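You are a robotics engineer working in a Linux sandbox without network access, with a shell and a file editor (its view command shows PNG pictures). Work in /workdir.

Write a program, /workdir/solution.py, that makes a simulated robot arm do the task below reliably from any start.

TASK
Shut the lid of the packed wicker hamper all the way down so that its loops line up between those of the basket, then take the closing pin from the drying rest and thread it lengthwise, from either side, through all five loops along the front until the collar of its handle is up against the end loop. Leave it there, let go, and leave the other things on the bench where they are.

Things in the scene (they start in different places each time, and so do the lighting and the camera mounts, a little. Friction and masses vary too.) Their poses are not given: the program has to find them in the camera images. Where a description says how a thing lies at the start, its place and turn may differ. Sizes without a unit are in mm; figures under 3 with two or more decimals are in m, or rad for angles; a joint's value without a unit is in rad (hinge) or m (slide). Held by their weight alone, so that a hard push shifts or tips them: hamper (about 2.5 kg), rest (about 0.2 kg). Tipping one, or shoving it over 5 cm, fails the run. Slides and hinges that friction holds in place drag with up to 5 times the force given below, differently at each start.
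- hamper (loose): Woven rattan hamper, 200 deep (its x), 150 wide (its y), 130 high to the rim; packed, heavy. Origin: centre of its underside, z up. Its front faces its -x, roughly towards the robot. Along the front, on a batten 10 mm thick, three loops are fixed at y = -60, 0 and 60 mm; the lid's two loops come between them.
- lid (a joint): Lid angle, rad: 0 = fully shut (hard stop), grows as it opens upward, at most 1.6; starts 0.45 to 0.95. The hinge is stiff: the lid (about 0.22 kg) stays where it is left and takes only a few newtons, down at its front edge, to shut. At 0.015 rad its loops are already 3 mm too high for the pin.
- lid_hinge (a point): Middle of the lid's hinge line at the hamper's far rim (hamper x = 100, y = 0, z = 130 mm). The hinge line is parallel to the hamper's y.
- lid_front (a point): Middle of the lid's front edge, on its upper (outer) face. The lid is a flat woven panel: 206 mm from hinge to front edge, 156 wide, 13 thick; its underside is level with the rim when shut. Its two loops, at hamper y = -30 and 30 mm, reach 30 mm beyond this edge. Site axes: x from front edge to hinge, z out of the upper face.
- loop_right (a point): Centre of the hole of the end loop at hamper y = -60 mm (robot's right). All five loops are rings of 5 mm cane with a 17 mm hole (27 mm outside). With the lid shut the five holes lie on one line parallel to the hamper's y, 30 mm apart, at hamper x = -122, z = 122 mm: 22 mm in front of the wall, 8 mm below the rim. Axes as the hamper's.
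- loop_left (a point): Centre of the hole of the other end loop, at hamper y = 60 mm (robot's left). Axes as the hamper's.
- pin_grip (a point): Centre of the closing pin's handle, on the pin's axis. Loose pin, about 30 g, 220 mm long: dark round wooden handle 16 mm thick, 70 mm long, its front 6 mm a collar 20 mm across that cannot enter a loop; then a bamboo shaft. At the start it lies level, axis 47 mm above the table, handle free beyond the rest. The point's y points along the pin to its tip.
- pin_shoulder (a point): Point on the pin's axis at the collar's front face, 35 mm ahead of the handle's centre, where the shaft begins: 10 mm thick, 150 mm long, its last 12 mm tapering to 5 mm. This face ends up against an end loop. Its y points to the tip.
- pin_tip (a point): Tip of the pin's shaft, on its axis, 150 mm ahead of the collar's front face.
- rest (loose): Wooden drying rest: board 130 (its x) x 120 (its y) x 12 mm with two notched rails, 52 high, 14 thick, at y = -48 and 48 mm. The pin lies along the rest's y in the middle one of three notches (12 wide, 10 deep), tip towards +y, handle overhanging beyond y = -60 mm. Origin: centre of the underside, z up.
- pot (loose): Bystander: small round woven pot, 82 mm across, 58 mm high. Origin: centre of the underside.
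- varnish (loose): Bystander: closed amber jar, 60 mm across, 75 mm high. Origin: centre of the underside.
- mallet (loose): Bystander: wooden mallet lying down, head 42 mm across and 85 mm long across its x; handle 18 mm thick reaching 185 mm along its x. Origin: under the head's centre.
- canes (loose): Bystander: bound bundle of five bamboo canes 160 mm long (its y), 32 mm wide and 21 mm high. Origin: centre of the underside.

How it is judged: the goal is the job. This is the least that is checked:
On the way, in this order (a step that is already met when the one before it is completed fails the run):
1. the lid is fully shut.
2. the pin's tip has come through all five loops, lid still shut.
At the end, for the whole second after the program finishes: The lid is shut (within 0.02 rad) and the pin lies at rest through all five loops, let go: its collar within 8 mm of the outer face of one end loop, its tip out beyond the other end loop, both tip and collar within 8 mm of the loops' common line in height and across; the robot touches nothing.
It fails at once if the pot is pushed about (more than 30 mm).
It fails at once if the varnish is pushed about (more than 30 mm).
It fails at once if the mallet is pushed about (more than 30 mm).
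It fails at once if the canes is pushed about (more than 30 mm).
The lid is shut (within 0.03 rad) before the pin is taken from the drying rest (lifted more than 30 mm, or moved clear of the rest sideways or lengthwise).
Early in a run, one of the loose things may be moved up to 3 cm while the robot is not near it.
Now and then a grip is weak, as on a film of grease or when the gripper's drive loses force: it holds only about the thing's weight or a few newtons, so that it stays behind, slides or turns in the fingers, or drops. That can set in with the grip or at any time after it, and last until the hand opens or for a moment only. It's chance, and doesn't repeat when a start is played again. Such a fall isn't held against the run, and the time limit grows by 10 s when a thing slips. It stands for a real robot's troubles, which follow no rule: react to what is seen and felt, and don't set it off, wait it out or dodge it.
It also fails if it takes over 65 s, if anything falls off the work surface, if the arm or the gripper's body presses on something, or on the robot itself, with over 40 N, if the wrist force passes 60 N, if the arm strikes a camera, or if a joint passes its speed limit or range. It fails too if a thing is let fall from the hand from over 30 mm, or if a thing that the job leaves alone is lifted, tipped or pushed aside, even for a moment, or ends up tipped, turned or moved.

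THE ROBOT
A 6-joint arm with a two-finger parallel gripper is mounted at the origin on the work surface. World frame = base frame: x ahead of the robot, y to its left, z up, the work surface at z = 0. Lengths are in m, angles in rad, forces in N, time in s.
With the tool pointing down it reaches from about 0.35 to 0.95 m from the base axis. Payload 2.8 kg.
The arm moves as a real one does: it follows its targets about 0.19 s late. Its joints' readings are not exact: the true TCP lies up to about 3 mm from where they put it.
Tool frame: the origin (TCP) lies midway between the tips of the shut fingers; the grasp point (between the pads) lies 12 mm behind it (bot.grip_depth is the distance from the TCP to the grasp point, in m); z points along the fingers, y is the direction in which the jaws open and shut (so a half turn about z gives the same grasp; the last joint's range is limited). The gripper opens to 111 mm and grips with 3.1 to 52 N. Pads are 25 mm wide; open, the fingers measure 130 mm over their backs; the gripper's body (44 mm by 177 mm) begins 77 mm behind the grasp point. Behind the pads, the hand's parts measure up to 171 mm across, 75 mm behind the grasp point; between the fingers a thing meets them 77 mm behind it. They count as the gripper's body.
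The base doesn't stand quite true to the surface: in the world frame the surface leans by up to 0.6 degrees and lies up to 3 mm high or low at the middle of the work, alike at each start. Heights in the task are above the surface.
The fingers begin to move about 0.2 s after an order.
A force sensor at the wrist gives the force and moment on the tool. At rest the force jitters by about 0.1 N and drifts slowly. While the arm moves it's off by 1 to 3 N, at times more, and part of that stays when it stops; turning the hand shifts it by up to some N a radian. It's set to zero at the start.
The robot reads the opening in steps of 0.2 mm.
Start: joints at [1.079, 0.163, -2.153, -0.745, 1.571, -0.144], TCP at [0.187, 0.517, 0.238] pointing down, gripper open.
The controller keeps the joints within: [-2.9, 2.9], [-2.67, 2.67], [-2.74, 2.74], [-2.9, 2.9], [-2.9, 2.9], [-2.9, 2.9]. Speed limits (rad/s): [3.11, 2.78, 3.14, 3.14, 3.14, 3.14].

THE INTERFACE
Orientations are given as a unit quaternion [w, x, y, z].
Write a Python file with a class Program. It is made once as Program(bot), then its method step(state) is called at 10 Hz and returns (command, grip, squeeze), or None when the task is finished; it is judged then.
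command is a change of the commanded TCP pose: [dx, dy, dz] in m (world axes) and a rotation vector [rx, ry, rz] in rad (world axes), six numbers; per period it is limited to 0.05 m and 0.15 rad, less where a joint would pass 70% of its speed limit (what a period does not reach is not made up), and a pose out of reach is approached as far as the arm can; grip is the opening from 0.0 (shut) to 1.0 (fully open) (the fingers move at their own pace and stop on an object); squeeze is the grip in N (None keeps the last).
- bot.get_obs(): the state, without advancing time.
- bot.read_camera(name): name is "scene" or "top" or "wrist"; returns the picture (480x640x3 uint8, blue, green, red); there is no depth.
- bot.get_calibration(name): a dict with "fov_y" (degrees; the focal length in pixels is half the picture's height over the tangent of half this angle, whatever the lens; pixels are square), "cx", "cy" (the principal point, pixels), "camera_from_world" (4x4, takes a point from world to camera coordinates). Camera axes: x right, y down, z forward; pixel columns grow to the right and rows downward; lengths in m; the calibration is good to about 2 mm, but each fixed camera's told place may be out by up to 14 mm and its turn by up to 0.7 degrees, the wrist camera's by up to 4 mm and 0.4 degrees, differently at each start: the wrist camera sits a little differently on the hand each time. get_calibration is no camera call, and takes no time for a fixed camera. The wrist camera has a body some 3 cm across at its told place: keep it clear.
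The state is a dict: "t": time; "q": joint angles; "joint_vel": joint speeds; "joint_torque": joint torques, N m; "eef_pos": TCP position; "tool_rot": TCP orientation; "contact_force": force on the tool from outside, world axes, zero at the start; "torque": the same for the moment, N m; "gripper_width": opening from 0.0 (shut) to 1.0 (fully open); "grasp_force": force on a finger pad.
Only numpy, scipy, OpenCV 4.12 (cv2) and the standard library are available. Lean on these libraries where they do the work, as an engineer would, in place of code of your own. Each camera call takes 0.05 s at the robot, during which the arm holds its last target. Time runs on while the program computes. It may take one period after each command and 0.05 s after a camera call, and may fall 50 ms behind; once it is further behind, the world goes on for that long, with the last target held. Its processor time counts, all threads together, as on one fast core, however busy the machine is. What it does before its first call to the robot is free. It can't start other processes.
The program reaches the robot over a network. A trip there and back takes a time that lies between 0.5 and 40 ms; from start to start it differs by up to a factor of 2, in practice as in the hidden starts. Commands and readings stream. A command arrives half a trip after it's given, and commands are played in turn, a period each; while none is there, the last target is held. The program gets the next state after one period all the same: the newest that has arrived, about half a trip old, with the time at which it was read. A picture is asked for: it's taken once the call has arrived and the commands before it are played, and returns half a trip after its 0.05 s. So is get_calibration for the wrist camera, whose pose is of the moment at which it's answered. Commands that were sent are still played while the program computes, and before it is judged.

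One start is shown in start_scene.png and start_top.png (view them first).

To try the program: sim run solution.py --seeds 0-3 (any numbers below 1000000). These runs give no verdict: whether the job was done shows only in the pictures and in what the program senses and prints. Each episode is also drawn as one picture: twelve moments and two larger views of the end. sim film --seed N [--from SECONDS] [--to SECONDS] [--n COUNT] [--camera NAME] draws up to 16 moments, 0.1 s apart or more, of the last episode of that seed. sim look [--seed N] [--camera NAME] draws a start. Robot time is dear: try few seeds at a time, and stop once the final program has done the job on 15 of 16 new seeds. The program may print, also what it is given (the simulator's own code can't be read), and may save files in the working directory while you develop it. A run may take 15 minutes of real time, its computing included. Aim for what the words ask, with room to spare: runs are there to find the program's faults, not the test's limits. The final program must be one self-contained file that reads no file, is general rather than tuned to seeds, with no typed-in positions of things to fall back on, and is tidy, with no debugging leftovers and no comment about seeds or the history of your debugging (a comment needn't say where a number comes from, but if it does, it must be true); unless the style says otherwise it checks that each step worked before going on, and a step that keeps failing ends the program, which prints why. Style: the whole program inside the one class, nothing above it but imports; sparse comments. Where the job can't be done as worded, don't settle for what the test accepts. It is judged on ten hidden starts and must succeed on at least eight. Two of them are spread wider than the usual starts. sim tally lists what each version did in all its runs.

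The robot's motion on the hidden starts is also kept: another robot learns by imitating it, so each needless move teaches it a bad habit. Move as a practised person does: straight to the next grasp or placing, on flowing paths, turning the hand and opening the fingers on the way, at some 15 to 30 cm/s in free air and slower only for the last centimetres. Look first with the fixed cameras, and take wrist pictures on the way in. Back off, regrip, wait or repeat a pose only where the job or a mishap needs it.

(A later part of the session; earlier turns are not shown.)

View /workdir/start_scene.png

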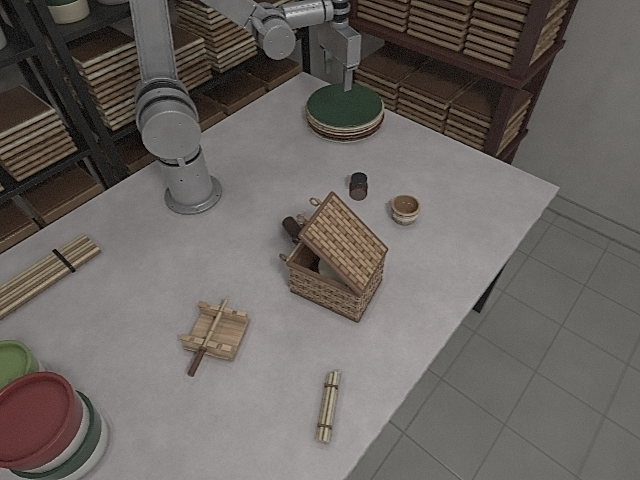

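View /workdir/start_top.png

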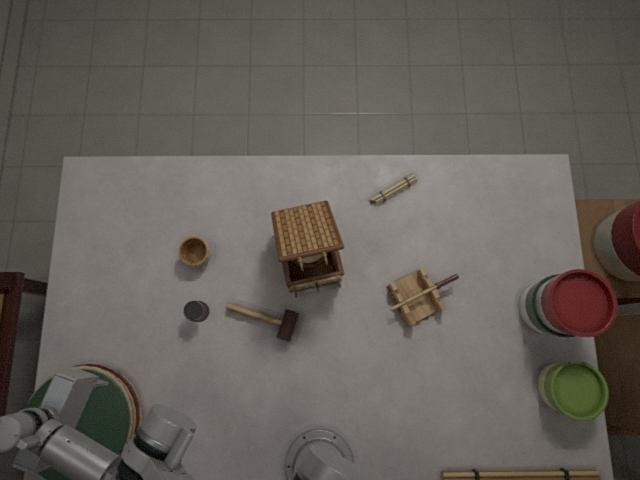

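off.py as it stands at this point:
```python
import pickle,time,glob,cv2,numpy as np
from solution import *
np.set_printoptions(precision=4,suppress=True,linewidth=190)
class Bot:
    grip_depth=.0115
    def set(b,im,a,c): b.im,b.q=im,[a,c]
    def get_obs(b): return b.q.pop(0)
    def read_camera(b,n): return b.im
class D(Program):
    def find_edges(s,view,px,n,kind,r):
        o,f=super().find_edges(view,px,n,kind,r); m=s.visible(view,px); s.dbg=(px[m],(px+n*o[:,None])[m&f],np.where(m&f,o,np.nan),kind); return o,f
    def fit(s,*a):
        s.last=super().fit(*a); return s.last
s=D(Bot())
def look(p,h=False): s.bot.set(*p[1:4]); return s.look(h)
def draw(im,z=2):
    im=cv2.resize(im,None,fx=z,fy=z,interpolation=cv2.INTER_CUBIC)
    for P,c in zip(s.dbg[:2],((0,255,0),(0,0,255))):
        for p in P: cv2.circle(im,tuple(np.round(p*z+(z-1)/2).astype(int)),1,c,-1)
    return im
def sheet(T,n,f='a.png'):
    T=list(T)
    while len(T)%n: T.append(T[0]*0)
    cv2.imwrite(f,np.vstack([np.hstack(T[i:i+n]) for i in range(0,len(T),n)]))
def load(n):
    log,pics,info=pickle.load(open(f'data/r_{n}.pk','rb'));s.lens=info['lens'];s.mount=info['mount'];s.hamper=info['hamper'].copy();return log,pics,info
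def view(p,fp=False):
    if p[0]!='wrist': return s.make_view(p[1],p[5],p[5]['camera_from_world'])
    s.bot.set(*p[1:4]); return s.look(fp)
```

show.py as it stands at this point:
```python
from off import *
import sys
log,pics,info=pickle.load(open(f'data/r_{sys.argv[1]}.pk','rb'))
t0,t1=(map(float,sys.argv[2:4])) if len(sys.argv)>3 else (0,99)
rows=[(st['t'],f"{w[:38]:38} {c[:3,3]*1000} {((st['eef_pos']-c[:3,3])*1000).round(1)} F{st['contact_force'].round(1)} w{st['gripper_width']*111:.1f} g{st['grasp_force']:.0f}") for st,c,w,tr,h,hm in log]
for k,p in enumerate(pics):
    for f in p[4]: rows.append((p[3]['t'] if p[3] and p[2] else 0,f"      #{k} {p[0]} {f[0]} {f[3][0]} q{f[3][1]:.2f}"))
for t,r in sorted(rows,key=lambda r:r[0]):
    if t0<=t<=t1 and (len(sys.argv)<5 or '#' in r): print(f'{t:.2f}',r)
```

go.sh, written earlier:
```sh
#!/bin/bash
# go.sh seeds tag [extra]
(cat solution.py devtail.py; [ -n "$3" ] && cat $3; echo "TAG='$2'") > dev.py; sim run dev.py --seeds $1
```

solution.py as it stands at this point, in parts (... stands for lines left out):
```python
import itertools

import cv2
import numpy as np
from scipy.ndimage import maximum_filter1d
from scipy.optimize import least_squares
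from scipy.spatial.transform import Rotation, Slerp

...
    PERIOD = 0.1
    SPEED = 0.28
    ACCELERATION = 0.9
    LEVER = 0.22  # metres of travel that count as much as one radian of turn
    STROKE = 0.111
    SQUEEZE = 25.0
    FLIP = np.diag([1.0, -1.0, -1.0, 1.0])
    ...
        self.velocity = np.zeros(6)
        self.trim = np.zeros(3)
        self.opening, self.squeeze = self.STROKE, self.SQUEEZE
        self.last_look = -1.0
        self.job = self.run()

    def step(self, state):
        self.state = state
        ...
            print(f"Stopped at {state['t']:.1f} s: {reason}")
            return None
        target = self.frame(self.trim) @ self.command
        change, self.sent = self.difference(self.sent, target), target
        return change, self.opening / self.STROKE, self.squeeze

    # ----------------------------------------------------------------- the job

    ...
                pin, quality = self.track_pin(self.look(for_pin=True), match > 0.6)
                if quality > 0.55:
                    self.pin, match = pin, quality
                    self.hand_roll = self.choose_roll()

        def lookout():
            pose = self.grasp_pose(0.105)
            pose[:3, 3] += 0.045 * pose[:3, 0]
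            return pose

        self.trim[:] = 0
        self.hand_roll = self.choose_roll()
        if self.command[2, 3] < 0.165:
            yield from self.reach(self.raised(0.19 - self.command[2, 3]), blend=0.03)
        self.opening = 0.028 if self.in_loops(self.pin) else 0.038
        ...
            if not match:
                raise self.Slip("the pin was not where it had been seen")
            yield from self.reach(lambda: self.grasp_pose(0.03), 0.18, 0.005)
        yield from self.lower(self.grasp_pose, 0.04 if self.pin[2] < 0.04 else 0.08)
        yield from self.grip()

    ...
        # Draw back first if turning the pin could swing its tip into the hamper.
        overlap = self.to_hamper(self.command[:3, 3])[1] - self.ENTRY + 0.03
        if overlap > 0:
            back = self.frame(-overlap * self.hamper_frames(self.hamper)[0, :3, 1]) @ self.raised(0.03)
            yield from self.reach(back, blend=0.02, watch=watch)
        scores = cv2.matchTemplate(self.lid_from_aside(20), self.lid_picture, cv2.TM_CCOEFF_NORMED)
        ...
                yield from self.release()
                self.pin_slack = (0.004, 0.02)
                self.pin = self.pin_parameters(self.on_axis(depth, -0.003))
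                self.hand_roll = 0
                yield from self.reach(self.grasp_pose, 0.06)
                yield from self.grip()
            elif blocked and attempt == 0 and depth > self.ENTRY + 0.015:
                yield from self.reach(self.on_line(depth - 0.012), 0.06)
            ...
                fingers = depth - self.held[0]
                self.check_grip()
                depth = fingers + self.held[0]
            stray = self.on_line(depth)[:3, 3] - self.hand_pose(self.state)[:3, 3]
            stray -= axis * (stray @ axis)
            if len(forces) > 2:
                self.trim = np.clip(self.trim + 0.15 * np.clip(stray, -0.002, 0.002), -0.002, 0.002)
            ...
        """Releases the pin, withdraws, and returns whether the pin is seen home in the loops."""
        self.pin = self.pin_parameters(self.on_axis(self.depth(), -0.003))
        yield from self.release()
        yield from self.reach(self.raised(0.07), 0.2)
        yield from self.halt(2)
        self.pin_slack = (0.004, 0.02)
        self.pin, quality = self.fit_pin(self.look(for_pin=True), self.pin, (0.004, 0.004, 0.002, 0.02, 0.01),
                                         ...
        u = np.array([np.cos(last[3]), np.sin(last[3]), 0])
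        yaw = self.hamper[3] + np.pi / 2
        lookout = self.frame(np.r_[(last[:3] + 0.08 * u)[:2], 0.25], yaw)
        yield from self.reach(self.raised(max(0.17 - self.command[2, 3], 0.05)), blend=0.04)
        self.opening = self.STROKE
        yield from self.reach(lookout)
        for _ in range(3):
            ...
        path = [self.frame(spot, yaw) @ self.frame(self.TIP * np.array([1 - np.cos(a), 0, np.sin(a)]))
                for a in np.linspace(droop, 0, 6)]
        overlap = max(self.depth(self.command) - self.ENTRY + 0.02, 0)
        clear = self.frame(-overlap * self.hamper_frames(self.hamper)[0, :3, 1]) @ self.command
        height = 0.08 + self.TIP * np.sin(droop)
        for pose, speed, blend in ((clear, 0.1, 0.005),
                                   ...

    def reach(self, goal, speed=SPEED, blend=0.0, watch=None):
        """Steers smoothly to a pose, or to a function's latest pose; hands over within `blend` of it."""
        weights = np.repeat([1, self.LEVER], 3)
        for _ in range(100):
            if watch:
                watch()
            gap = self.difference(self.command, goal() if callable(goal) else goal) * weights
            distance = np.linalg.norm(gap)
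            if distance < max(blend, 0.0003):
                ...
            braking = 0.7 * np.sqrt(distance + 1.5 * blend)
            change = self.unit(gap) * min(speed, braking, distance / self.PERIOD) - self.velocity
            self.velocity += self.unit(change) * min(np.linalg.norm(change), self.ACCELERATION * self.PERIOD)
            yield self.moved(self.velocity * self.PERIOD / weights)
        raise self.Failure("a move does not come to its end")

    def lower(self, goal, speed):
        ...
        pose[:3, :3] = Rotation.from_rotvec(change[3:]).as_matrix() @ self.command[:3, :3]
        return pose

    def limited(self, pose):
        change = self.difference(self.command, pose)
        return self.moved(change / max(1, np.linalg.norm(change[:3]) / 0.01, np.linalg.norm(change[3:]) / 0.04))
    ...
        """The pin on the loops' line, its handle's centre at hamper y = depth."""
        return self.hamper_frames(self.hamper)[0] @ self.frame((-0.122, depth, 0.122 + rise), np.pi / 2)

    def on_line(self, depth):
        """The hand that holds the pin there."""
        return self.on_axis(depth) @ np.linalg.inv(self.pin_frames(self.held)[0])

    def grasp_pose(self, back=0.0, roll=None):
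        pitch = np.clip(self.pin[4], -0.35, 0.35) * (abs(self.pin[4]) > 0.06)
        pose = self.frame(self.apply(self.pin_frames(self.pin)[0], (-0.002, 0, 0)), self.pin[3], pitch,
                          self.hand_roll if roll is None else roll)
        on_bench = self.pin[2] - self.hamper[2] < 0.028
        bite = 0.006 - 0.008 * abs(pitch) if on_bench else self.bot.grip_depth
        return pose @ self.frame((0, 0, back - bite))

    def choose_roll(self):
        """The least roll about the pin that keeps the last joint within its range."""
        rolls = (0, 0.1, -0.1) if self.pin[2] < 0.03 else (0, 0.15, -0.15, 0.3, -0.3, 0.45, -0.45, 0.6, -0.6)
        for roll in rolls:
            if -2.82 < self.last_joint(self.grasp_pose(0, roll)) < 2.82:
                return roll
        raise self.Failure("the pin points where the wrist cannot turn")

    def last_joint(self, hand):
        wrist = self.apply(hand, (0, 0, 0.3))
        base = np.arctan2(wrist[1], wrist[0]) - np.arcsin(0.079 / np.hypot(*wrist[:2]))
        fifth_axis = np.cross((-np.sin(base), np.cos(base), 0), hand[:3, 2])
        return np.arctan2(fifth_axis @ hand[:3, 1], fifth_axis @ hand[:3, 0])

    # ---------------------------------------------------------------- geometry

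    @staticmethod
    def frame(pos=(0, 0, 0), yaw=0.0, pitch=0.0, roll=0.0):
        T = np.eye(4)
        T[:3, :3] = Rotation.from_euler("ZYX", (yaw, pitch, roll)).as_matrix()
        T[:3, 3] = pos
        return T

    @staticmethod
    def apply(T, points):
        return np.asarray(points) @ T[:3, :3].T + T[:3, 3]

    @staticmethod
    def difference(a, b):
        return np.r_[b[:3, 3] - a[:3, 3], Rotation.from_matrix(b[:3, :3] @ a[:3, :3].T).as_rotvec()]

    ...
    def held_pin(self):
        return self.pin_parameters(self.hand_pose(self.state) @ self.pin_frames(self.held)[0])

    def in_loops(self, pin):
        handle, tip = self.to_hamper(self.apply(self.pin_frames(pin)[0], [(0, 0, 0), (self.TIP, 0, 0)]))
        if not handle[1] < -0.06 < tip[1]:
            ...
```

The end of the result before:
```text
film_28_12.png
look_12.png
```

```bash
cd /workdir; rm pics/look_*; for i in 8 12 $(seq 100 145); do sim look --seed $i --camera top | cut -d' ' -f2; done > looks.txt; python3 - <<'E'
import cv2,numpy as np
F=open('looks.txt').read().split();S=[8,12]+list(range(100,146))
T=[cv2.putText(cv2.resize(cv2.imread(f)[110:480,60:580],(260,185),interpolation=cv2.INTER_AREA),str(k),(5,18),0,.6,(0,255,255)) for f,k in zip(F,S)]
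cv2.imwrite('a.png',np.vstack([np.hstack(T[i:i+8]) for i in range(0,48,8)]))
E
cat > kin.py <<'E'
from off import *
Q=[];P=[]
for f in glob.glob('data/r_*'):
    for st,*_ in pickle.load(open(f,'rb'))[0][::2]: Q.append(st['q']);P.append(s.hand_pose(st))
Q=np.array(Q);P=np.array(P);print(Q.min(0),Q.max(0))
q1,q2,q3,q4,q5,q6=Q.T;p=P[:,:3,3];z=P[:,:3,2]
rad=np.c_[np.cos(q1),np.sin(q1),0*q1];tan=np.c_[-np.sin(q1),np.cos(q1),0*q1];up=np.array([0,0,1.])+0*rad
d=lambda a:rad*np.sin(a)[:,None]+up*np.cos(a)[:,None]
e=lambda a:d(a+np.pi/2)
B=[up,rad,tan,d(q2),e(q2),d(q2-q3),e(q2-q3),d(q2-q3+q4),-z]
A=np.stack(B,-1).reshape(-1,len(B));x=np.linalg.lstsq(A,p.ravel(),rcond=None)[0];print(x,abs(A@x-p.ravel()).max())
print(abs(np.array([s.last_joint(T) for T in P])-q6).max(), np.ptp(q2-q3+q4))
E
python3 kin.py
```

View /workdir/a.png

```text
[-1.0019 -0.0254 -2.7403 -1.4643  1.3814 -2.814 ] [ 1.0787  0.8344 -1.6882 -0.3403  1.5902 -0.1443]
[ 0.2974 -0.      0.0791  0.4162  0.      0.3506  0.      0.2192  0.2319] 7.771561172376096e-16
0.0213120766267616 0.09313787692786013
```

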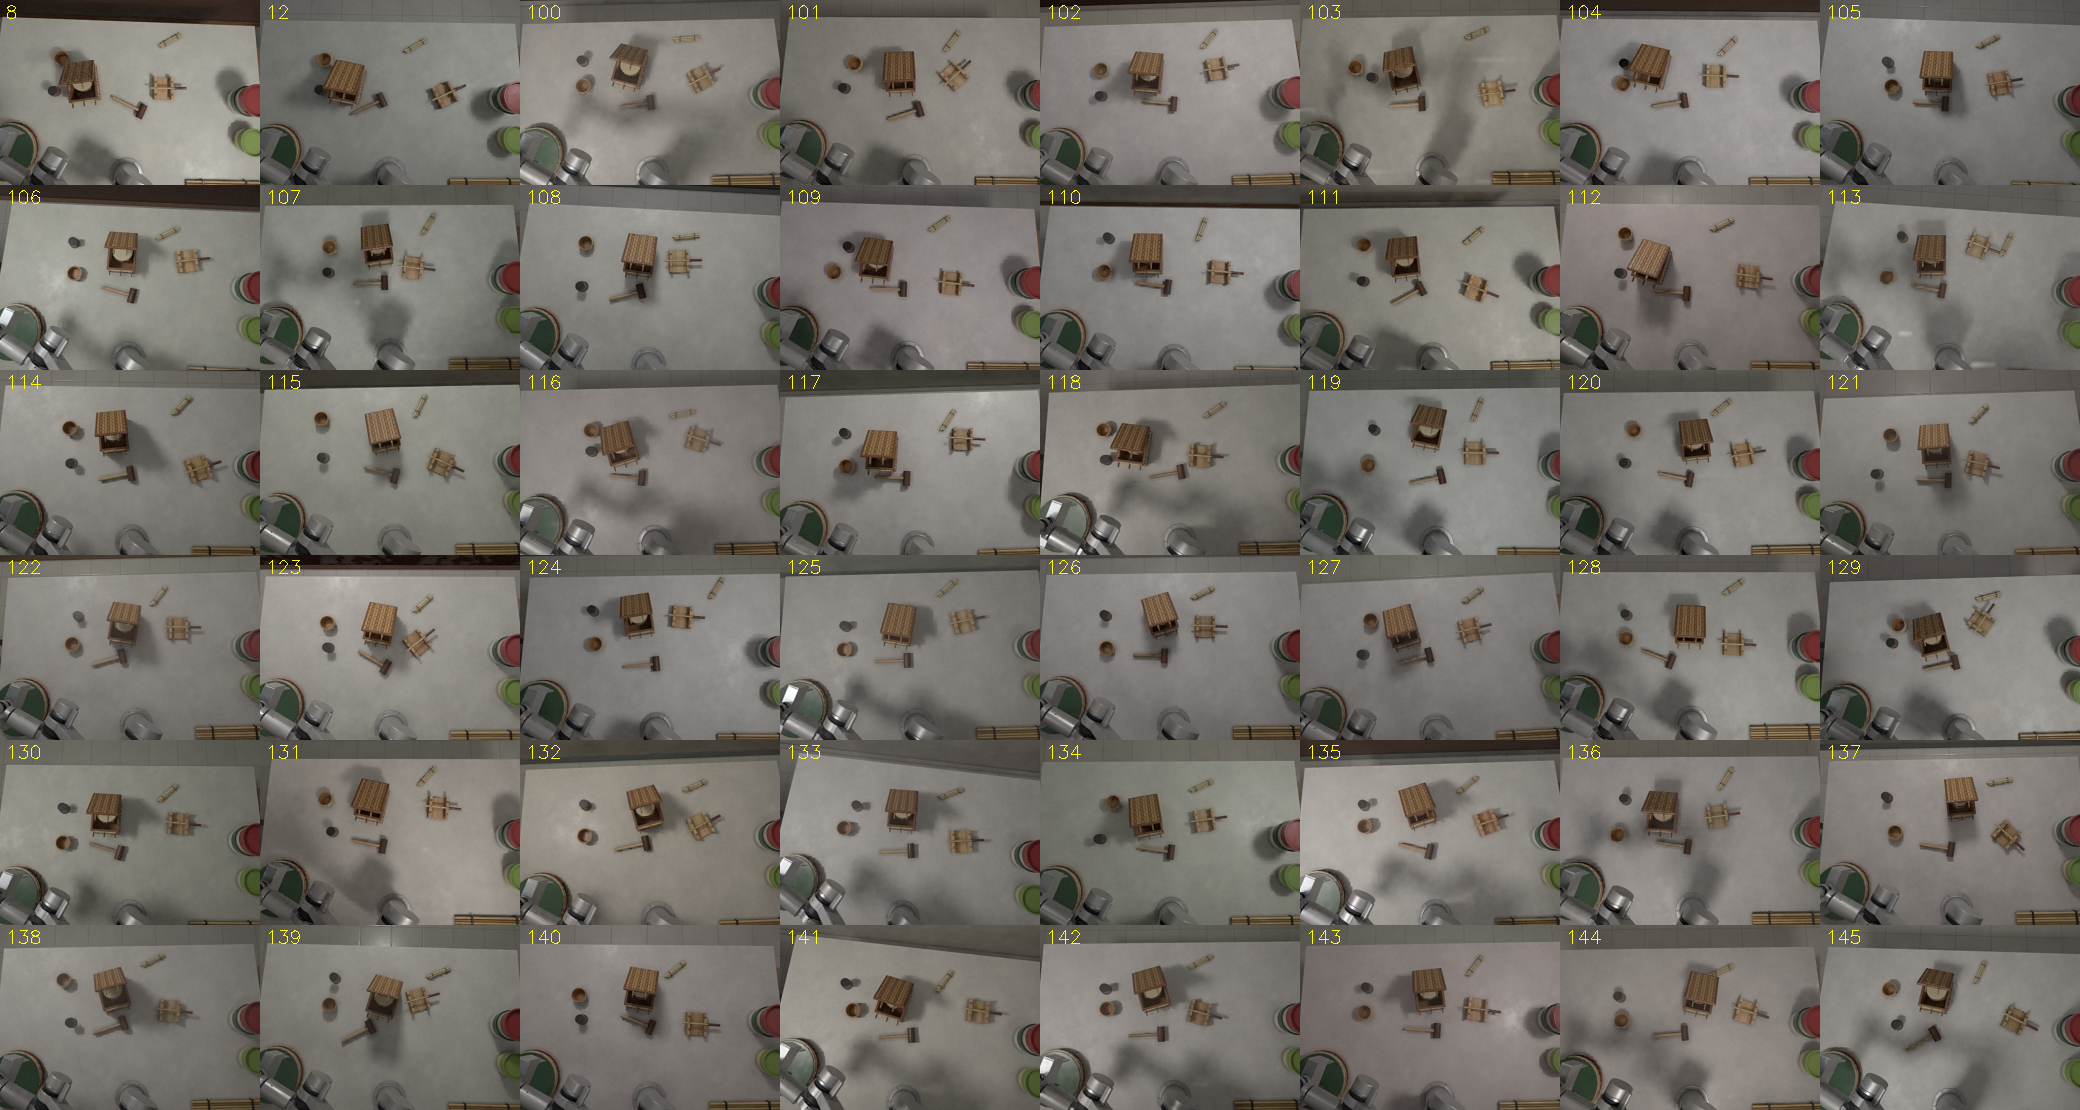

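```bash
cd /workdir; python3 - <<'E'
exec(open('ed.py').read())
rep("from scipy.optimize import least_squares","from scipy.optimize import brentq, least_squares")
rep("import itertools\n","import itertools\nfrom collections import deque\n")
rep('''        self.last_look = -1.0
''','''        self.last_look = -1.0
        self.trail = deque(maxlen=8)
''')
rep('''        change, self.sent = self.difference(self.sent, target), target
        return change, self.opening / self.STROKE, self.squeeze
''','''        self.reconcile()
        change, self.sent = self.difference(self.sent, target), target
        return change, self.opening / self.STROKE, self.squeeze

    def reconcile(self):
        """Makes up for motion that the controller cut short, once the arm is off the recent path."""
        self.trail.append(self.sent)
        hand = self.hand_pose(self.state)
        gaps = np.array([self.difference(pose, hand) for pose in self.trail])
        distances = np.linalg.norm(gaps * self.WEIGHTS, axis=1)
        stride = np.linalg.norm(np.diff(gaps, axis=0) * self.WEIGHTS, axis=1).max(initial=0)
        if len(gaps) == self.trail.maxlen and distances.min() > 0.008 + stride:
            gap = gaps[distances.argmin()]
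            self.sent = self.moved(gap * min(1, 0.02 / distances.min()), self.sent)
            self.trail.clear()
''')
rep("    LEVER = 0.22  # metres of travel that count as much as one radian of turn\n","    WEIGHTS = np.repeat([1, 0.22], 3)  # a radian of turn counts as 0.22 m of travel\n    MIN_SPAN = 0.19  # shoulder to wrist, with the elbow just short of its limit\n")
rep("        weights = np.repeat([1, self.LEVER], 3)\n","")
rep("else goal) * weights","else goal) * self.WEIGHTS")
rep("            yield self.moved(self.velocity * self.PERIOD / weights)\n",'''            pose = self.moved(self.velocity * self.PERIOD / self.WEIGHTS)
            pose[:2, 3] += self.unit(pose[:2, 3]) * max(self.MIN_SPAN - 0.01 - self.posture(pose)[0], 0)
            yield pose
''')
between("    def moved","    def limited",'''    def moved(self, change, start=None):
        start = self.command if start is None else start
        pose = self.frame(start[:3, 3] + change[:3])
        pose[:3, :3] = Rotation.from_rotvec(change[3:]).as_matrix() @ start[:3, :3]
        return pose

''')
between("    def on_line","    # ---------------------------------------------------------------- geometry",'''    def on_line(self, depth):
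        """The hand that holds the pin there, rolled outwards if it would be too near the base upright."""
        axis, hand_from_pin = self.on_axis(depth), np.linalg.inv(self.pin_frames(self.held)[0])

        def hand(roll):
            return axis @ self.frame(roll=roll) @ hand_from_pin

        def spare(roll):
            return self.posture(hand(roll))[0] - self.MIN_SPAN

        if spare(0.8) < 0:
            raise self.Failure("the hamper is too near the base")
        return hand(0 if spare(0) > 0 else brentq(spare, 0, 0.8, xtol=1e-4))

    def grasp_pose(self, back=0.0, roll=None):
        roll = self.hand_roll if roll is None else roll
        pitch = np.clip(self.pin[4], -0.35, 0.35) * (abs(self.pin[4]) > 0.1)
        pose = self.frame(self.apply(self.pin_frames(self.pin)[0], (-0.002, 0, 0)), self.pin[3], pitch, roll)
        bite = 0.007 - 0.008 * abs(pitch) - 0.02 * abs(roll) if self.on_bench() else self.bot.grip_depth
        return pose @ self.frame((0, 0, back - bite))

    def choose_roll(self):
        """The least roll about the pin that keeps the elbow and the last joint within their ranges."""
        for size in np.arange(0, 0.21 if self.on_bench() else 0.71, 0.05):
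            for roll in (size, -size):
                postures = np.array([self.posture(self.grasp_pose(back, roll)) for back in (0, 0.1)])
                if postures[:, 0].min() > self.MIN_SPAN - 0.01 and abs(postures[:, 1]).max() < 2.83:
                    return roll
        raise self.Failure("the pin lies where the arm cannot take it by its handle")

    def posture(self, hand):
        """The shoulder-to-wrist span and the last joint's angle for a hand pose."""
        wrist = self.apply(hand, (0, 0, 0.2319))
        base = np.arctan2(wrist[1], wrist[0]) - np.arcsin(0.0791 / max(np.hypot(*wrist[:2]), 0.08))
        outwards = np.array([np.cos(base), np.sin(base), 0])
        fifth_axis = self.unit(np.cross((-outwards[1], outwards[0], 0), hand[:3, 2]))
        wrist -= 0.2192 * fifth_axis
        return (np.hypot(max(wrist @ outwards, 0), wrist[2] - 0.2974),
                np.arctan2(fifth_axis @ hand[:3, 1], fifth_axis @ hand[:3, 0]))

''')
rep("    def in_loops",'''    def on_bench(self):
        return self.pin[2] - self.hamper[2] < 0.026

    def in_loops''')
rep("0.04 if self.pin[2] < 0.04 else 0.08","0.05 if self.on_bench() else 0.08")
rep("[0, :3, 1]) @ self.raised(0.03)","[0, :3, 1]) @ self.command")
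rep('''            stray = self.on_line(depth)[:3, 3] - self.hand_pose(self.state)[:3, 3]
''','''            shaft = self.apply(self.pin_frames(self.held_pin())[0], (0.1, 0, 0))
            stray = self.on_axis(depth)[:3, 3] - shaft
''')
rep("        yield from self.reach(self.raised(0.07), 0.2)\n","        yield from self.reach(self.command @ self.frame((0, 0, 0.07)), 0.2)\n")
rep('''        yield from self.reach(self.raised(max(0.17 - self.command[2, 3], 0.05)), blend=0.04)
''','''        yield from self.reach(self.command @ self.frame((0, 0, max(0.17 - self.command[2, 3], 0.07))), blend=0.04)
''')
rep('''                self.hand_roll = 0
                yield from self.reach(self.grasp_pose, 0.06)
''','''                self.hand_roll = self.choose_roll()
                yield from self.reach(self.grasp_pose, 0.06)
''')
save()
E
cp old/r_607_116_b.pk data/; python3 show.py 607_116_b 19.5 23.5; rm data/r_607_116_b.pk; ./go.sh 12 e; ./go.sh 129 e;./go.sh 123 e; ./go.sh 108 e
```

```text
19.54 carry_pin/reach                        [ 413.5032 -153.9497  117.3672] [-11.1 -52.8  -1.3] F[ 0.4  0.4 -0.6] w15.5 g25
19.64 carry_pin/reach                        [ 417.9811 -139.6068  118.683 ] [-10.7 -51.2  -1.4] F[ 1.  -1.9 -1.1] w15.5 g25
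19.74 carry_pin/reach                        [ 421.664  -127.8105  119.7652] [ -9.2 -46.1  -1.3] F[-0.9  0.4 -0.5] w15.5 g25
19.79       #26 wrist check_grip [ 0.0022  0.0008  0.0055 -0.0045  0.0638] q0.91
19.89 carry_pin/reach                        [ 424.5323 -118.6235  120.608 ] [ -5.8 -33.3  -0.4] F[-1.8  0.6 -0.5] w15.5 g25
19.99 thread_pin/push_pin                    [ 425.3153 -116.237   120.9137] [ -4.5 -23.3  -0.5] F[-0.4 -1.7 -0.4] w15.5 g25
20.09 thread_pin/push_pin                    [ 426.4936 -111.894   120.9062] [ -3.2 -16.3   0. ] F[-0.   0.8 -0.2] w15.5 g25
20.14       #27 wrist check_grip [ 0.0022  0.0008  0.0055 -0.0043  0.0644] q0.91
20.24 thread_pin/push_pin                    [ 427.6719 -107.551   120.8987] [ -2.1 -11.1   0.8] F[ 0.4  0.1 -0.7] w15.5 g25
20.34 thread_pin/push_pin                    [ 428.8502 -103.208   120.8912] [ -2.6 -11.7   0.8] F[ 0.4 -1.1 -0.4] w15.5 g25
20.44 thread_pin/push_pin                    [430.0455 -98.867  120.9061] [ -3.  -11.9   0.6] F[ 0.1 -0.   0.3] w15.5 g25
20.49       #28 wrist check_grip [ 0.0021  0.0007  0.0053 -0.0038  0.0669] q0.85
20.59 thread_pin/push_pin                    [431.2238 -94.524  120.8986] [ -3.3 -10.    0.3] F[ 0.1 -0.  -0.7] w15.5 g25
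20.69 thread_pin/push_pin                    [432.4021 -90.181  120.8911] [ -3.7 -10.8   0.2] F[ 0.7  0.4 -1.2] w15.5 g25
20.79 thread_pin/push_pin                    [433.5804 -85.838  120.8836] [ -3.9 -11.2   0.3] F[ 0.1  0.7 -0.4] w15.5 g25
20.89 thread_pin/push_pin                    [434.7587 -81.495  120.876 ] [ -3.4 -11.5   1. ] F[-0.1 -0.9 -0.5] w15.5 g25
20.99 thread_pin/push_pin                    [435.937  -77.152  120.8687] [ -3.1 -11.5   1.5] F[ 0.2 -0.3 -0.3] w15.5 g25
21.05       #29 wrist check_grip [ 0.0021  0.0007  0.0053 -0.0032  0.0672] q0.89
21.15 thread_pin/push_pin                    [437.1153 -72.8091 120.8612] [-3.  -9.7  0.6] F[-0.5 -0.9 -0.7] w15.5 g25
21.25 thread_pin/push_pin                    [438.9482 -66.0533 120.8495] [ -4.3 -13.2  -0.2] F[-0.5 -0.1 -1. ] w15.5 g25
21.35 thread_pin/push_pin                    [441.0429 -58.3324 120.8361] [ -5.5 -16.9  -0.7] F[ 0.3 -0.5 -0.6] w15.5 g25
21.45 thread_pin/push_pin                    [443.1377 -50.6116 120.8228] [ -6.7 -19.1  -1.1] F[ 0.2 -1.2 -0.6] w15.5 g25
21.55 thread_pin/push_pin                    [445.2324 -42.8907 120.81  ] [ -7.6 -19.7  -1.5] F[ 1.2 -0.9 -1.5] w15.5 g25
21.60       #30 wrist check_grip [ 0.0021  0.0006  0.0054 -0.0089  0.0709] q0.89
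21.70 thread_pin/push_pin                    [447.3271 -35.1698 120.7966] [ -5.5 -17.8  -0.7] F[-0.2 -1.   0.4] w15.5 g25
21.80 thread_pin/push_pin                    [449.4219 -27.449  120.7832] [ -5.3 -19.8  -0.2] F[ 0.3 -1.3 -1.5] w15.5 g25
21.90 thread_pin/push_pin                    [451.5166 -19.7281 120.7699] [ -4.9 -20.8   0.2] F[ 0.6 -1.8  0.5] w15.5 g25
22.00 thread_pin/push_pin                    [453.6114 -12.0072 120.7565] [ -4.6 -21.1   0.4] F[ 1.  -1.1 -0.8] w15.5 g25
22.10 thread_pin/push_pin                    [455.7062  -4.2863 120.7425] [ -4.7 -21.1   0.4] F[ 0.2 -0.9  0.2] w15.5 g25
22.15       #31 wrist check_grip [ 0.0021  0.0009  0.0055 -0.0045  0.0675] q0.90
22.25 thread_pin/push_pin                    [457.801    3.4345 120.7291] [ -4.  -18.4   0.3] F[-0.2 -1.5 -0.8] w15.5 g25
22.35 thread_pin/push_pin                    [459.8957  11.1554 120.7158] [ -4.6 -20.2   0.3] F[ 0.4 -0.3 -0.8] w15.5 g25
22.45 thread_pin/push_pin                    [461.9905  18.8763 120.7024] [ -4.8 -20.9   0.4] F[-0.7 -0.9 -0.8] w15.5 g25
22.55 thread_pin/push_pin                    [464.0853  26.5971 120.6891] [ -4.9 -21.    0.4] F[ 0.5 -0.4 -1. ] w15.5 g25
22.65 thread_pin/push_pin                    [466.1754  34.3179 120.7192] [ -4.9 -21.    0.5] F[-0.2 -0.9 -0.3] w15.5 g25
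22.70       #32 wrist check_grip [ 0.0014  0.0007  0.0041 -0.0059  0.0904] q0.93
22.80 thread_pin/push_pin                    [468.1908  41.7463 120.7063] [ -4.  -17.9   0.6] F[-0.6 -0.9 -0.7] w15.5 g25
22.90 thread_pin/push_pin                    [469.6016  46.9462 120.6973] [ -3.7 -17.2   0.8] F[-0.6 -1.3 -0.9] w15.5 g25
23.00 thread_pin/push_pin                    [470.5892  50.5861 120.691 ] [ -2.6 -14.1   1.1] F[-1.3 -1.1 -0.8] w15.5 g25
23.10 thread_pin/push_pin                    [471.2804  53.134  120.6866] [ -2.1 -10.2   0.6] F[-0.1 -0.7 -0.9] w15.5 g25
23.20 thread_pin/push_pin                    [471.5842  54.2537 120.6847] [-1.5 -6.3  0.2] F[ 0.8 -0.3 -0.7] w15.5 g25
23.30 thread_pin/push_pin                    [471.5842  54.2537 120.6847] [-0.9 -2.8 -0.1] F[ 0.1 -0.2 -0.6] w15.5 g25
23.40 let_go/release                         [471.5842  54.2537 120.6847] [-0.5 -0.7 -0.3] F[ 0.3  0.3 -0.7] w15.5 g25
23.45       #33 wrist check_grip [ 0.002   0.0008  0.0052 -0.0064  0.0721] q0.86
seed 12: ran (18.42 s, 0.09 s of it while the program computed)
  peaks (forces smoothed over 0.04 s; joint_speed as a share of its limit): {'wrist_N': 25.66, 'joint_speed': 0.29}
  printed:
    Done at 17.1 s
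    file 510_237_e hamper [ 0.4881  0.2481  0.0033 -0.2105  0.     -0.0003] pin in hamper [-121.3925  -62.9228  119.9991 -119.6488   87.0668  119.6822] roll 0.0
seed 12 drawn, picture: /workdir/pics/film_29_12.png
1 run
seed 129: ran (17.5 s, 0.05 s of it while the program computed)
  peaks (forces smoothed over 0.04 s; joint_speed as a share of its limit): {'wrist_N': 20.16, 'joint_speed': 0.27}
  printed:
    Done at 16.2 s
    file 525_134_e hamper [ 0.5084  0.1456  0.0034  0.2313  0.     -0.0009] pin in hamper [-122.1133  -62.9667  119.9905 -121.6477   87.0324  119.7645] roll 0.25
seed 129 drawn, picture: /workdir/pics/film_30_129.png
1 run
seed 123: ran (17.19 s, 0.07 s of it while the program computed)
  peaks (forces smoothed over 0.04 s; joint_speed as a share of its limit): {'wrist_N': 26.8, 'joint_speed': 0.38}
  printed:
    Done at 15.9 s
    file 580_70_e hamper [ 0.5922  0.0577  0.0034 -0.199   0.      0.0002] pin in hamper [-122.8034  -62.6742  120.4976 -121.9346   87.3231  120.2379] roll 0.0
seed 123 drawn, picture: /workdir/pics/film_31_123.png
1 run
seed 108: ran (16.4 s, 0.06 s of it while the program computed)
  peaks (forces smoothed over 0.04 s; joint_speed as a share of its limit): {'wrist_N': 23.46, 'joint_speed': 0.23}
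  printed:
    Done at 15.1 s
    file 583_72_e hamper [ 0.5649  0.0625  0.0038 -0.0986  0.     -0.0003] pin in hamper [-121.5982  -62.2711  119.6422 -119.7344   87.7173  119.6012] roll 0.0
seed 108 drawn, picture: /workdir/pics/film_32_108.png
1 run
```

View /workdir/pics/film_29_12.png

```bash
cd /workdir; python3 show.py 510_237_e 11.3 17.5; cat > stats.py <<'E'
from off import *
import sys
for f in sorted(glob.glob(f'data/r_*_{sys.argv[1]}.pk')):
    n=f[7:-3];log,pics,info=load(n);ax=s.hamper_frames(s.hamper)[0,:3,:3]
    F=np.array([st['contact_force']@ax for st,c,w,*_ in log if 'push' in w]);F=F-np.median(F[:5],0) if len(F) else np.zeros((1,3))
    q=lambda names:[max(f[3][1] for f in p[4]) for p in pics[3:] if p[4] and p[4][0][0] in names]
    print(n,f't={log[-1][0]["t"]:.1f}','F',F.min(0).round(1),F.max(0).round(1),'q:',*[f'{a[0][:5]} {np.min(q(a) or 0):.2f}/{np.max(q(a) or 0):.2f}' for a in(('<genexpr>',),('measure_hamper',),('track_pin',),('grip',),('check_grip',),('let_go',))],'held',(info['held']*1000).round(1),'n',len(pics))
E
python3 stats.py '[cde]'
```

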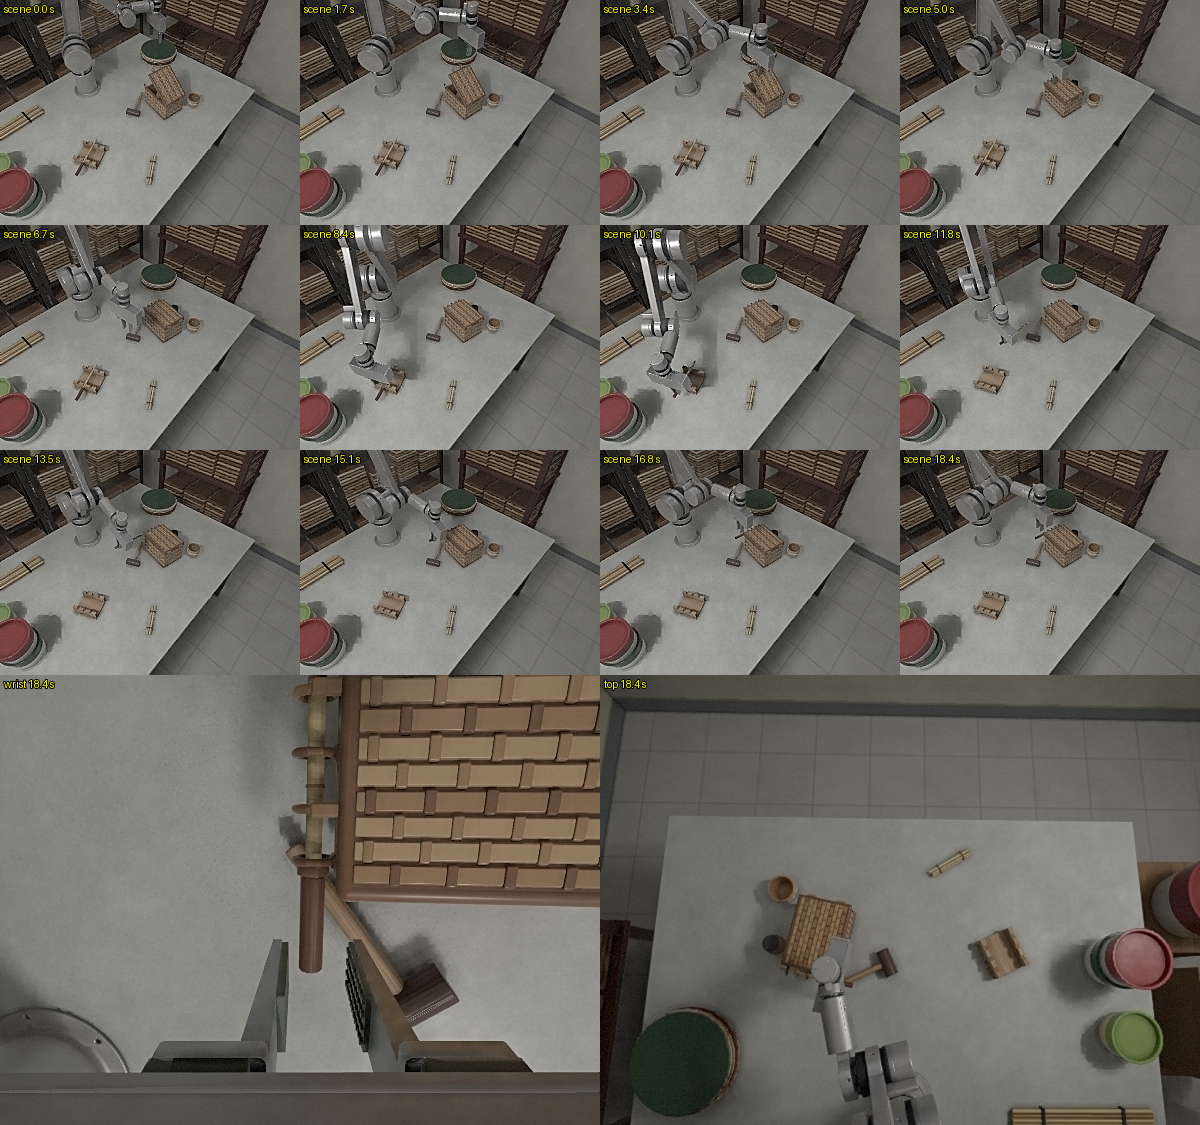

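```text
11.30 carry_pin/reach                        [ 382.4324 -170.9966  113.0602] [ 26.4 -64.3   2.2] F[-0.4  1.3 -1.4] w15.5 g25
11.40 carry_pin/reach                        [ 372.2418 -146.5076  113.3761] [ 28.7 -69.6   1.7] F[-1.9  2.  -2.2] w15.5 g25
11.50 carry_pin/reach                        [ 362.045  -122.016   113.6585] [ 29.5 -71.4   1. ] F[-1.  -1.3 -0.8] w15.5 g25
11.55       #21 wrist check_grip [ 0.002   0.0004  0.0113 -0.003   0.0095] q0.89
11.65 carry_pin/reach                        [352.0994 -98.1277 113.9339] [ 26.8 -63.3   2.2] F[ 0.2 -0.9  0.9] w15.5 g25
11.75 carry_pin/reach                        [343.0902 -76.4882 114.1834] [ 27.7 -66.3   1.9] F[-2.3  1.4 -0.5] w15.5 g25
11.85 carry_pin/reach                        [335.0223 -57.11   114.4068] [ 26.4 -63.6   1.3] F[-1.2  0.1 -2.1] w15.5 g25
11.95 carry_pin/reach                        [327.9123 -40.0099 114.6526] [ 24.8 -58.4   1.6] F[-1.   0.3 -0.1] w15.5 g25
12.01       #22 wrist check_grip [ 0.002   0.0005  0.0108 -0.003  -0.0084] q1.00
12.11 carry_pin/reach                        [321.7585 -25.2095 114.8653] [ 19.8 -44.6   2.7] F[-0.1  0.2  0.5] w15.5 g25
12.21 carry_pin/reach                        [316.5727 -12.7374 115.0446] [ 19.1 -43.2   2.2] F[-1.9  0.1 -1. ] w15.5 g25
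12.31 carry_pin/reach                        [312.3725  -2.6355 115.1898] [ 17.  -38.5   1.8] F[-0.   0.6  0.1] w15.5 g25
12.41 carry_pin/reach                        [309.1867   5.0266 115.2999] [ 14.7 -32.3   2. ] F[-1.2  0.7 -1.3] w15.5 g25
12.46       #23 wrist check_grip [ 0.002   0.0005  0.0107 -0.0032 -0.0071] q1.00
12.56 thread_pin/push_pin                    [309.2557   7.5691 115.3079] [  8.5 -19.2   2.6] F[-0.   1.1 -0.6] w15.5 g25
12.66 thread_pin/push_pin                    [310.2203  11.9645 115.3001] [  3.9 -15.5   2. ] F[-1.3  0.2 -0.2] w15.5 g25
12.76 thread_pin/push_pin                    [311.1861  16.3597 115.292 ] [  0.4 -13.5   1.5] F[-0.9  0.3  0.2] w15.5 g25
12.81       #24 wrist check_grip [ 0.002   0.0005  0.0107 -0.0031 -0.0077] q1.00
12.91 thread_pin/push_pin                    [312.1532  20.7547 115.2837] [ -1.4 -11.1   1. ] F[-0.   0.8  0.5] w15.5 g25
13.01 thread_pin/push_pin                    [313.1212  25.1494 115.2753] [ -2.9 -11.5   0.7] F[-0.   0.1 -0.1] w15.5 g25
13.11 thread_pin/push_pin                    [314.0909  29.5438 115.2664] [ -3.9 -11.5   0.7] F[-0.5  0.8 -0.3] w15.5 g25
13.17       #25 wrist check_grip [ 0.002   0.0005  0.0108 -0.003  -0.0095] q1.00
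13.27 thread_pin/push_pin                    [315.0621  33.9379 115.2573] [ -2.5 -10.    1.2] F[-0.3 -0.3 -0.4] w15.5 g25
13.37 thread_pin/push_pin                    [316.0346  38.3316 115.248 ] [ -2.7 -11.1   0.6] F[ 0.1  0.3 -0.4] w15.5 g25
13.47 thread_pin/push_pin                    [317.0085  42.7251 115.2385] [ -2.9 -11.5   0. ] F[-0.7 -0.2 -0.6] w15.5 g25
13.57 thread_pin/push_pin                    [317.9838  47.1183 115.2287] [ -2.9 -11.6  -0.3] F[ 0.1 -0.5 -0.3] w15.5 g25
13.67 thread_pin/push_pin                    [319.5038  53.9515 115.2132] [ -3.4 -14.1  -0.4] F[-1.1 -0.7 -0.7] w15.5 g25
13.72       #26 wrist check_grip [ 0.002   0.0005  0.0108 -0.003  -0.0078] q1.00
13.82 thread_pin/push_pin                    [321.2455  61.76   115.1949] [ -3.8 -15.9  -0.4] F[-0.3 -0.2  0.3] w15.5 g25
13.92 thread_pin/push_pin                    [322.9925  69.5672 115.1759] [ -4.3 -19.2  -0.2] F[-0.6 -0.1  0.8] w15.5 g25
14.02 thread_pin/push_pin                    [324.7443  77.3735 115.1565] [ -4.5 -20.7  -0.1] F[ 0.6 -0.1 -0.2] w15.5 g25
14.12 thread_pin/push_pin                    [326.502   85.1785 115.1366] [ -4.7 -21.   -0.2] F[0.8 0.3 0.1] w15.5 g25
14.22 thread_pin/push_pin                    [328.2653  92.9823 115.1164] [ -4.9 -21.   -0.3] F[ 1.7  0.1 -0.5] w15.5 g25
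14.27       #27 wrist check_grip [ 0.002   0.0005  0.0108 -0.0029 -0.01  ] q0.99
14.37 thread_pin/push_pin                    [330.0347 100.7848 115.0961] [ -4.6 -18.4  -0.5] F[-0.6 -1.3 -0.4] w15.5 g25
14.47 thread_pin/push_pin                    [331.8106 108.586  115.0756] [ -4.7 -20.2  -0.3] F[0.  0.4 0.5] w15.5 g25
14.57 thread_pin/push_pin                    [333.5933 116.3856 115.0552] [ -4.8 -20.9  -0.1] F[ 0.5 -0.  -0.7] w15.5 g25
14.67 thread_pin/push_pin                    [335.3834 124.1837 115.0351] [ -4.9 -21.1  -0.1] F[-0.4  0.8 -1.6] w15.5 g25
14.77 thread_pin/push_pin                    [337.1812 131.9801 115.0154] [ -5.  -21.1  -0.2] F[-0.8 -0.2 -0.7] w15.5 g25
14.82       #28 wrist check_grip [ 0.002   0.0005  0.0108 -0.0028 -0.0105] q0.97
14.93 thread_pin/push_pin                    [338.9875 139.7748 114.9963] [ -4.8 -18.1  -0.6] F[-1.  -0.1  0. ] w15.5 g25
15.03 thread_pin/push_pin                    [340.8028 147.5675 114.9782] [ -4.9 -20.1  -0.2] F[-0.  -1.5 -1.9] w15.5 g25
15.12 thread_pin/push_pin                    [342.6279 155.3581 114.9612] [ -4.9 -20.9   0.1] F[-1.5  0.6 -0.3] w15.5 g25
15.22 thread_pin/push_pin                    [344.4636 163.1464 114.946 ] [ -5.2 -20.8  -0. ] F[ 0.   0.3 -1.1] w15.5 g25
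15.32 thread_pin/push_pin                    [345.7584 168.6089 114.9364] [ -4.9 -18.1  -0.2] F[ 0.  -0.1 -1.1] w15.5 g25
15.43 thread_pin/push_pin                    [346.6682 172.4319 114.9305] [ -4.1 -14.2  -0.4] F[ 0.1  1.  -1.9] w15.5 g25
15.53 thread_pin/push_pin                    [347.307  175.1076 114.9267] [ -3.4 -10.5  -0.7] F[ 0.   0.1 -0.3] w15.5 g25
15.62 thread_pin/push_pin                    [347.6367 176.4861 114.9249] [-2.6 -7.  -0.9] F[-0.8 -0.  -0. ] w15.5 g25
15.72 thread_pin/push_pin                    [347.6367 176.4861 114.9249] [-1.7 -3.6 -0.8] F[-0.6 -0.3 -0.3] w15.5 g25
15.82 let_go/release                         [347.6367 176.4861 114.9249] [-1.1 -1.4 -0.7] F[-0.8 -0.1 -0.5] w15.5 g25
15.88       #29 wrist check_grip [ 0.002   0.0005  0.0105 -0.0036  0.0031] q0.98
15.97 let_go/release                         [347.6367 176.4861 114.9249] [-0.7 -0.3 -0.5] F[-0.6 -0.  -0.5] w15.5 g25
16.07 let_go/release                         [347.6367 176.4861 114.9249] [-0.5 -0.2 -0.3] F[-0.8  0.2 -0.5] w15.5 g25
16.18 let_go/reach                           [348.3722 176.3115 123.8931] [-0.8  0.1 -9. ] F[-0.8 -0.4  0.1] w23.0 g0
16.27 let_go/reach                           [349.785  175.9762 141.1208] [ -1.3   0.7 -25.7] F[-0.6 -0.3  0.5] w26.5 g0
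16.38 let_go/reach                           [350.981  175.6923 155.7041] [ -2.8   0.9 -39.2] F[ 0.3 -0.1 -0.5] w27.0 g0
16.48 let_go/reach                           [351.9564 175.4608 167.5982] [ -3.9   1.1 -42.5] F[ 0.1  0.6 -1.8] w27.0 g0
16.57 let_go/reach                           [352.7053 175.283  176.7302] [ -1.8   2.  -35.5] F[-0.3  2.4  0.3] w27.0 g0
16.68 let_go/reach                           [353.2162 175.1617 182.9595] [ -0.2   2.7 -26.2] F[ 0.1 -0.5  0.3] w27.0 g0
16.77 let_go/reach                           [353.3571 175.1283 184.6776] [  0.6   2.7 -16.2] F[-0.6 -0.5  0.4] w27.0 g0
16.88 let_go/halt                            [353.3993 175.1183 185.193 ] [ 1.   2.9 -8.3] F[-1.  0.  1.] w27.0 g0
16.98 let_go/halt                            [353.412  175.1153 185.3477] [ 1.   2.8 -3.6] F[-1.1 -0.1  0.6] w27.0 g0
17.07                                        [353.412  175.1153 185.3477] [ 0.2  2.7 -1.9] F[-0.6 -0.3  0.2] w27.0 g0
17.12       #30 wrist let_go [0.3485 0.1778 0.1234 1.3487 0.0024] q0.94
510_237_d t=44.4 F [-1.3 -2.4 -0.2] [2.2 0.4 3.9] q: <gene 0.66/0.94 measu 0.84/0.84 track 0.72/0.94 grip 0.03/0.94 check 0.89/1.00 let_g 0.00/0.00 held [  1.2  -0.5 -19.1  -2.1   5.6] n 54
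510_237_e t=17.1 F [-1.3 -1.5 -1.8] [1.8 0.9 0.9] q: <gene 0.70/0.95 measu 0.84/0.84 track 0.79/0.88 grip 0.93/0.93 check 0.81/1.00 let_g 0.94/0.94 held [ 1.9  0.5 10.4 -3.   2.2] n 31
515_246_d t=16.5 F [-1.4 -0.7 -1.4] [0.9 1.5 0.3] q: <gene 0.64/0.81 measu 0.85/0.85 track 0.89/0.92 grip 0.90/0.90 check 0.90/1.00 let_g 1.00/1.00 held [ 3.3  0.5 11.7 -0.7  9.8] n 27
525_134_e t=16.1 F [-1.3 -1.6 -1.7] [0.6 1.2 1.2] q: <gene 0.67/0.82 measu 0.83/0.83 track 0.96/0.99 grip 0.94/0.94 check 0.81/0.98 let_g 0.99/0.99 held [ 2.6  0.4  9.8 -2.6  4.1] n 28
564_110_d t=16.6 F [-0.6 -0.7 -0.8] [1.7 1.4 1.6] q: <gene 0.64/0.76 measu 0.84/0.84 track 0.70/0.89 grip 0.90/0.90 check 0.93/1.00 let_g 0.96/0.96 held [ 3.1  0.7 12.  -2.1  5.3] n 27
566_83_c t=15.7 F [-1.4 -1.5 -1.1] [0.8 0.4 1. ] q: <gene 0.65/0.93 measu 0.84/0.84 track 0.83/0.92 grip 0.91/0.91 check 0.92/1.00 let_g 0.99/0.99 held [ 1.7  0.5 10.4 -2.7 10. ] n 27
572_176_c t=15.9 F [-1.2 -1.5 -0.9] [1.  0.3 1.3] q: <gene 0.49/0.82 measu 0.90/0.90 track 0.91/0.93 grip 0.88/0.88 check 0.84/1.00 let_g 0.99/0.99 held [ 2.1  0.7 10.2 -0.6  5.2] n 27
574_137_d t=16.7 F [-0.7 -1.2 -1. ] [0.7 1.1 1.3] q: <gene 0.67/0.86 measu 0.79/0.79 track 0.67/0.94 grip 0.89/0.89 check 0.85/0.96 let_g 0.99/0.99 held [ 4.5  0.7 12.4  0.7  2.4] n 30
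577_59_d t=16.1 F [-1.2 -1.1 -1.2] [1.3 1.  0.6] q: <gene 0.72/0.85 measu 0.88/0.88 track 0.87/0.90 grip 0.93/0.93 check 0.92/1.00 let_g 0.96/0.96 held [ 2.3  0.7  9.9 -0.9  5.4] n 27
580_70_e t=15.8 F [-1.5 -1.7 -1.2] [1.  0.7 1.3] q: <gene 0.72/0.91 measu 0.84/0.84 track 0.35/0.91 grip 0.93/0.93 check 0.80/0.96 let_g 0.76/0.76 held [ 1.9  0.6 10.1 -0.1  4.8] n 29
583_72_e t=15.1 F [-0.9 -1.3 -0.7] [1.2 1.1 1.6] q: <gene 0.76/0.89 measu 0.81/0.81 track 0.88/0.95 grip 0.95/0.95 check 0.89/1.00 let_g 0.99/0.99 held [ 1.7  0.5 10.2 -3.1  2.9] n 26
586_91_d t=15.2 F [-1.4 -1.7 -0.9] [0.3 0.8 1.3] q: <gene 0.70/0.81 measu 0.88/0.88 track 0.93/0.96 grip 0.96/0.96 check 0.89/1.00 let_g 0.84/0.84 held [ 1.5  0.6 10.3 -3.3  3.5] n 26
589_98_c t=16.5 F [-1.  -0.8 -1.3] [1.4 1.5 1.2] q: <gene 0.68/0.92 measu 0.91/0.91 track 0.87/0.89 grip 0.94/0.94 check 0.89/0.98 let_g 1.00/1.00 held [ 2.1  0.5  9.9 -1.8  9.2] n 31
613_116_d t=16.4 F [-1.4 -1.  -1.2] [0.6 0.5 0.5] q: <gene 0.77/0.87 measu 0.87/0.87 track 0.86/0.87 grip 0.94/0.94 check 0.90/0.99 let_g 1.00/1.00 held [ 2.   0.6 10.3 -2.   6.1] n 28
621_115_d t=15.6 F [-0.9 -1.5 -1.2] [0.7 0.7 1. ] q: <gene 0.69/0.96 measu 0.80/0.80 track 0.73/0.83 grip 0.89/0.89 check 0.86/0.99 let_g 0.94/0.94 held [ 1.7  0.5 10.5  0.2  7.6] n 28
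```

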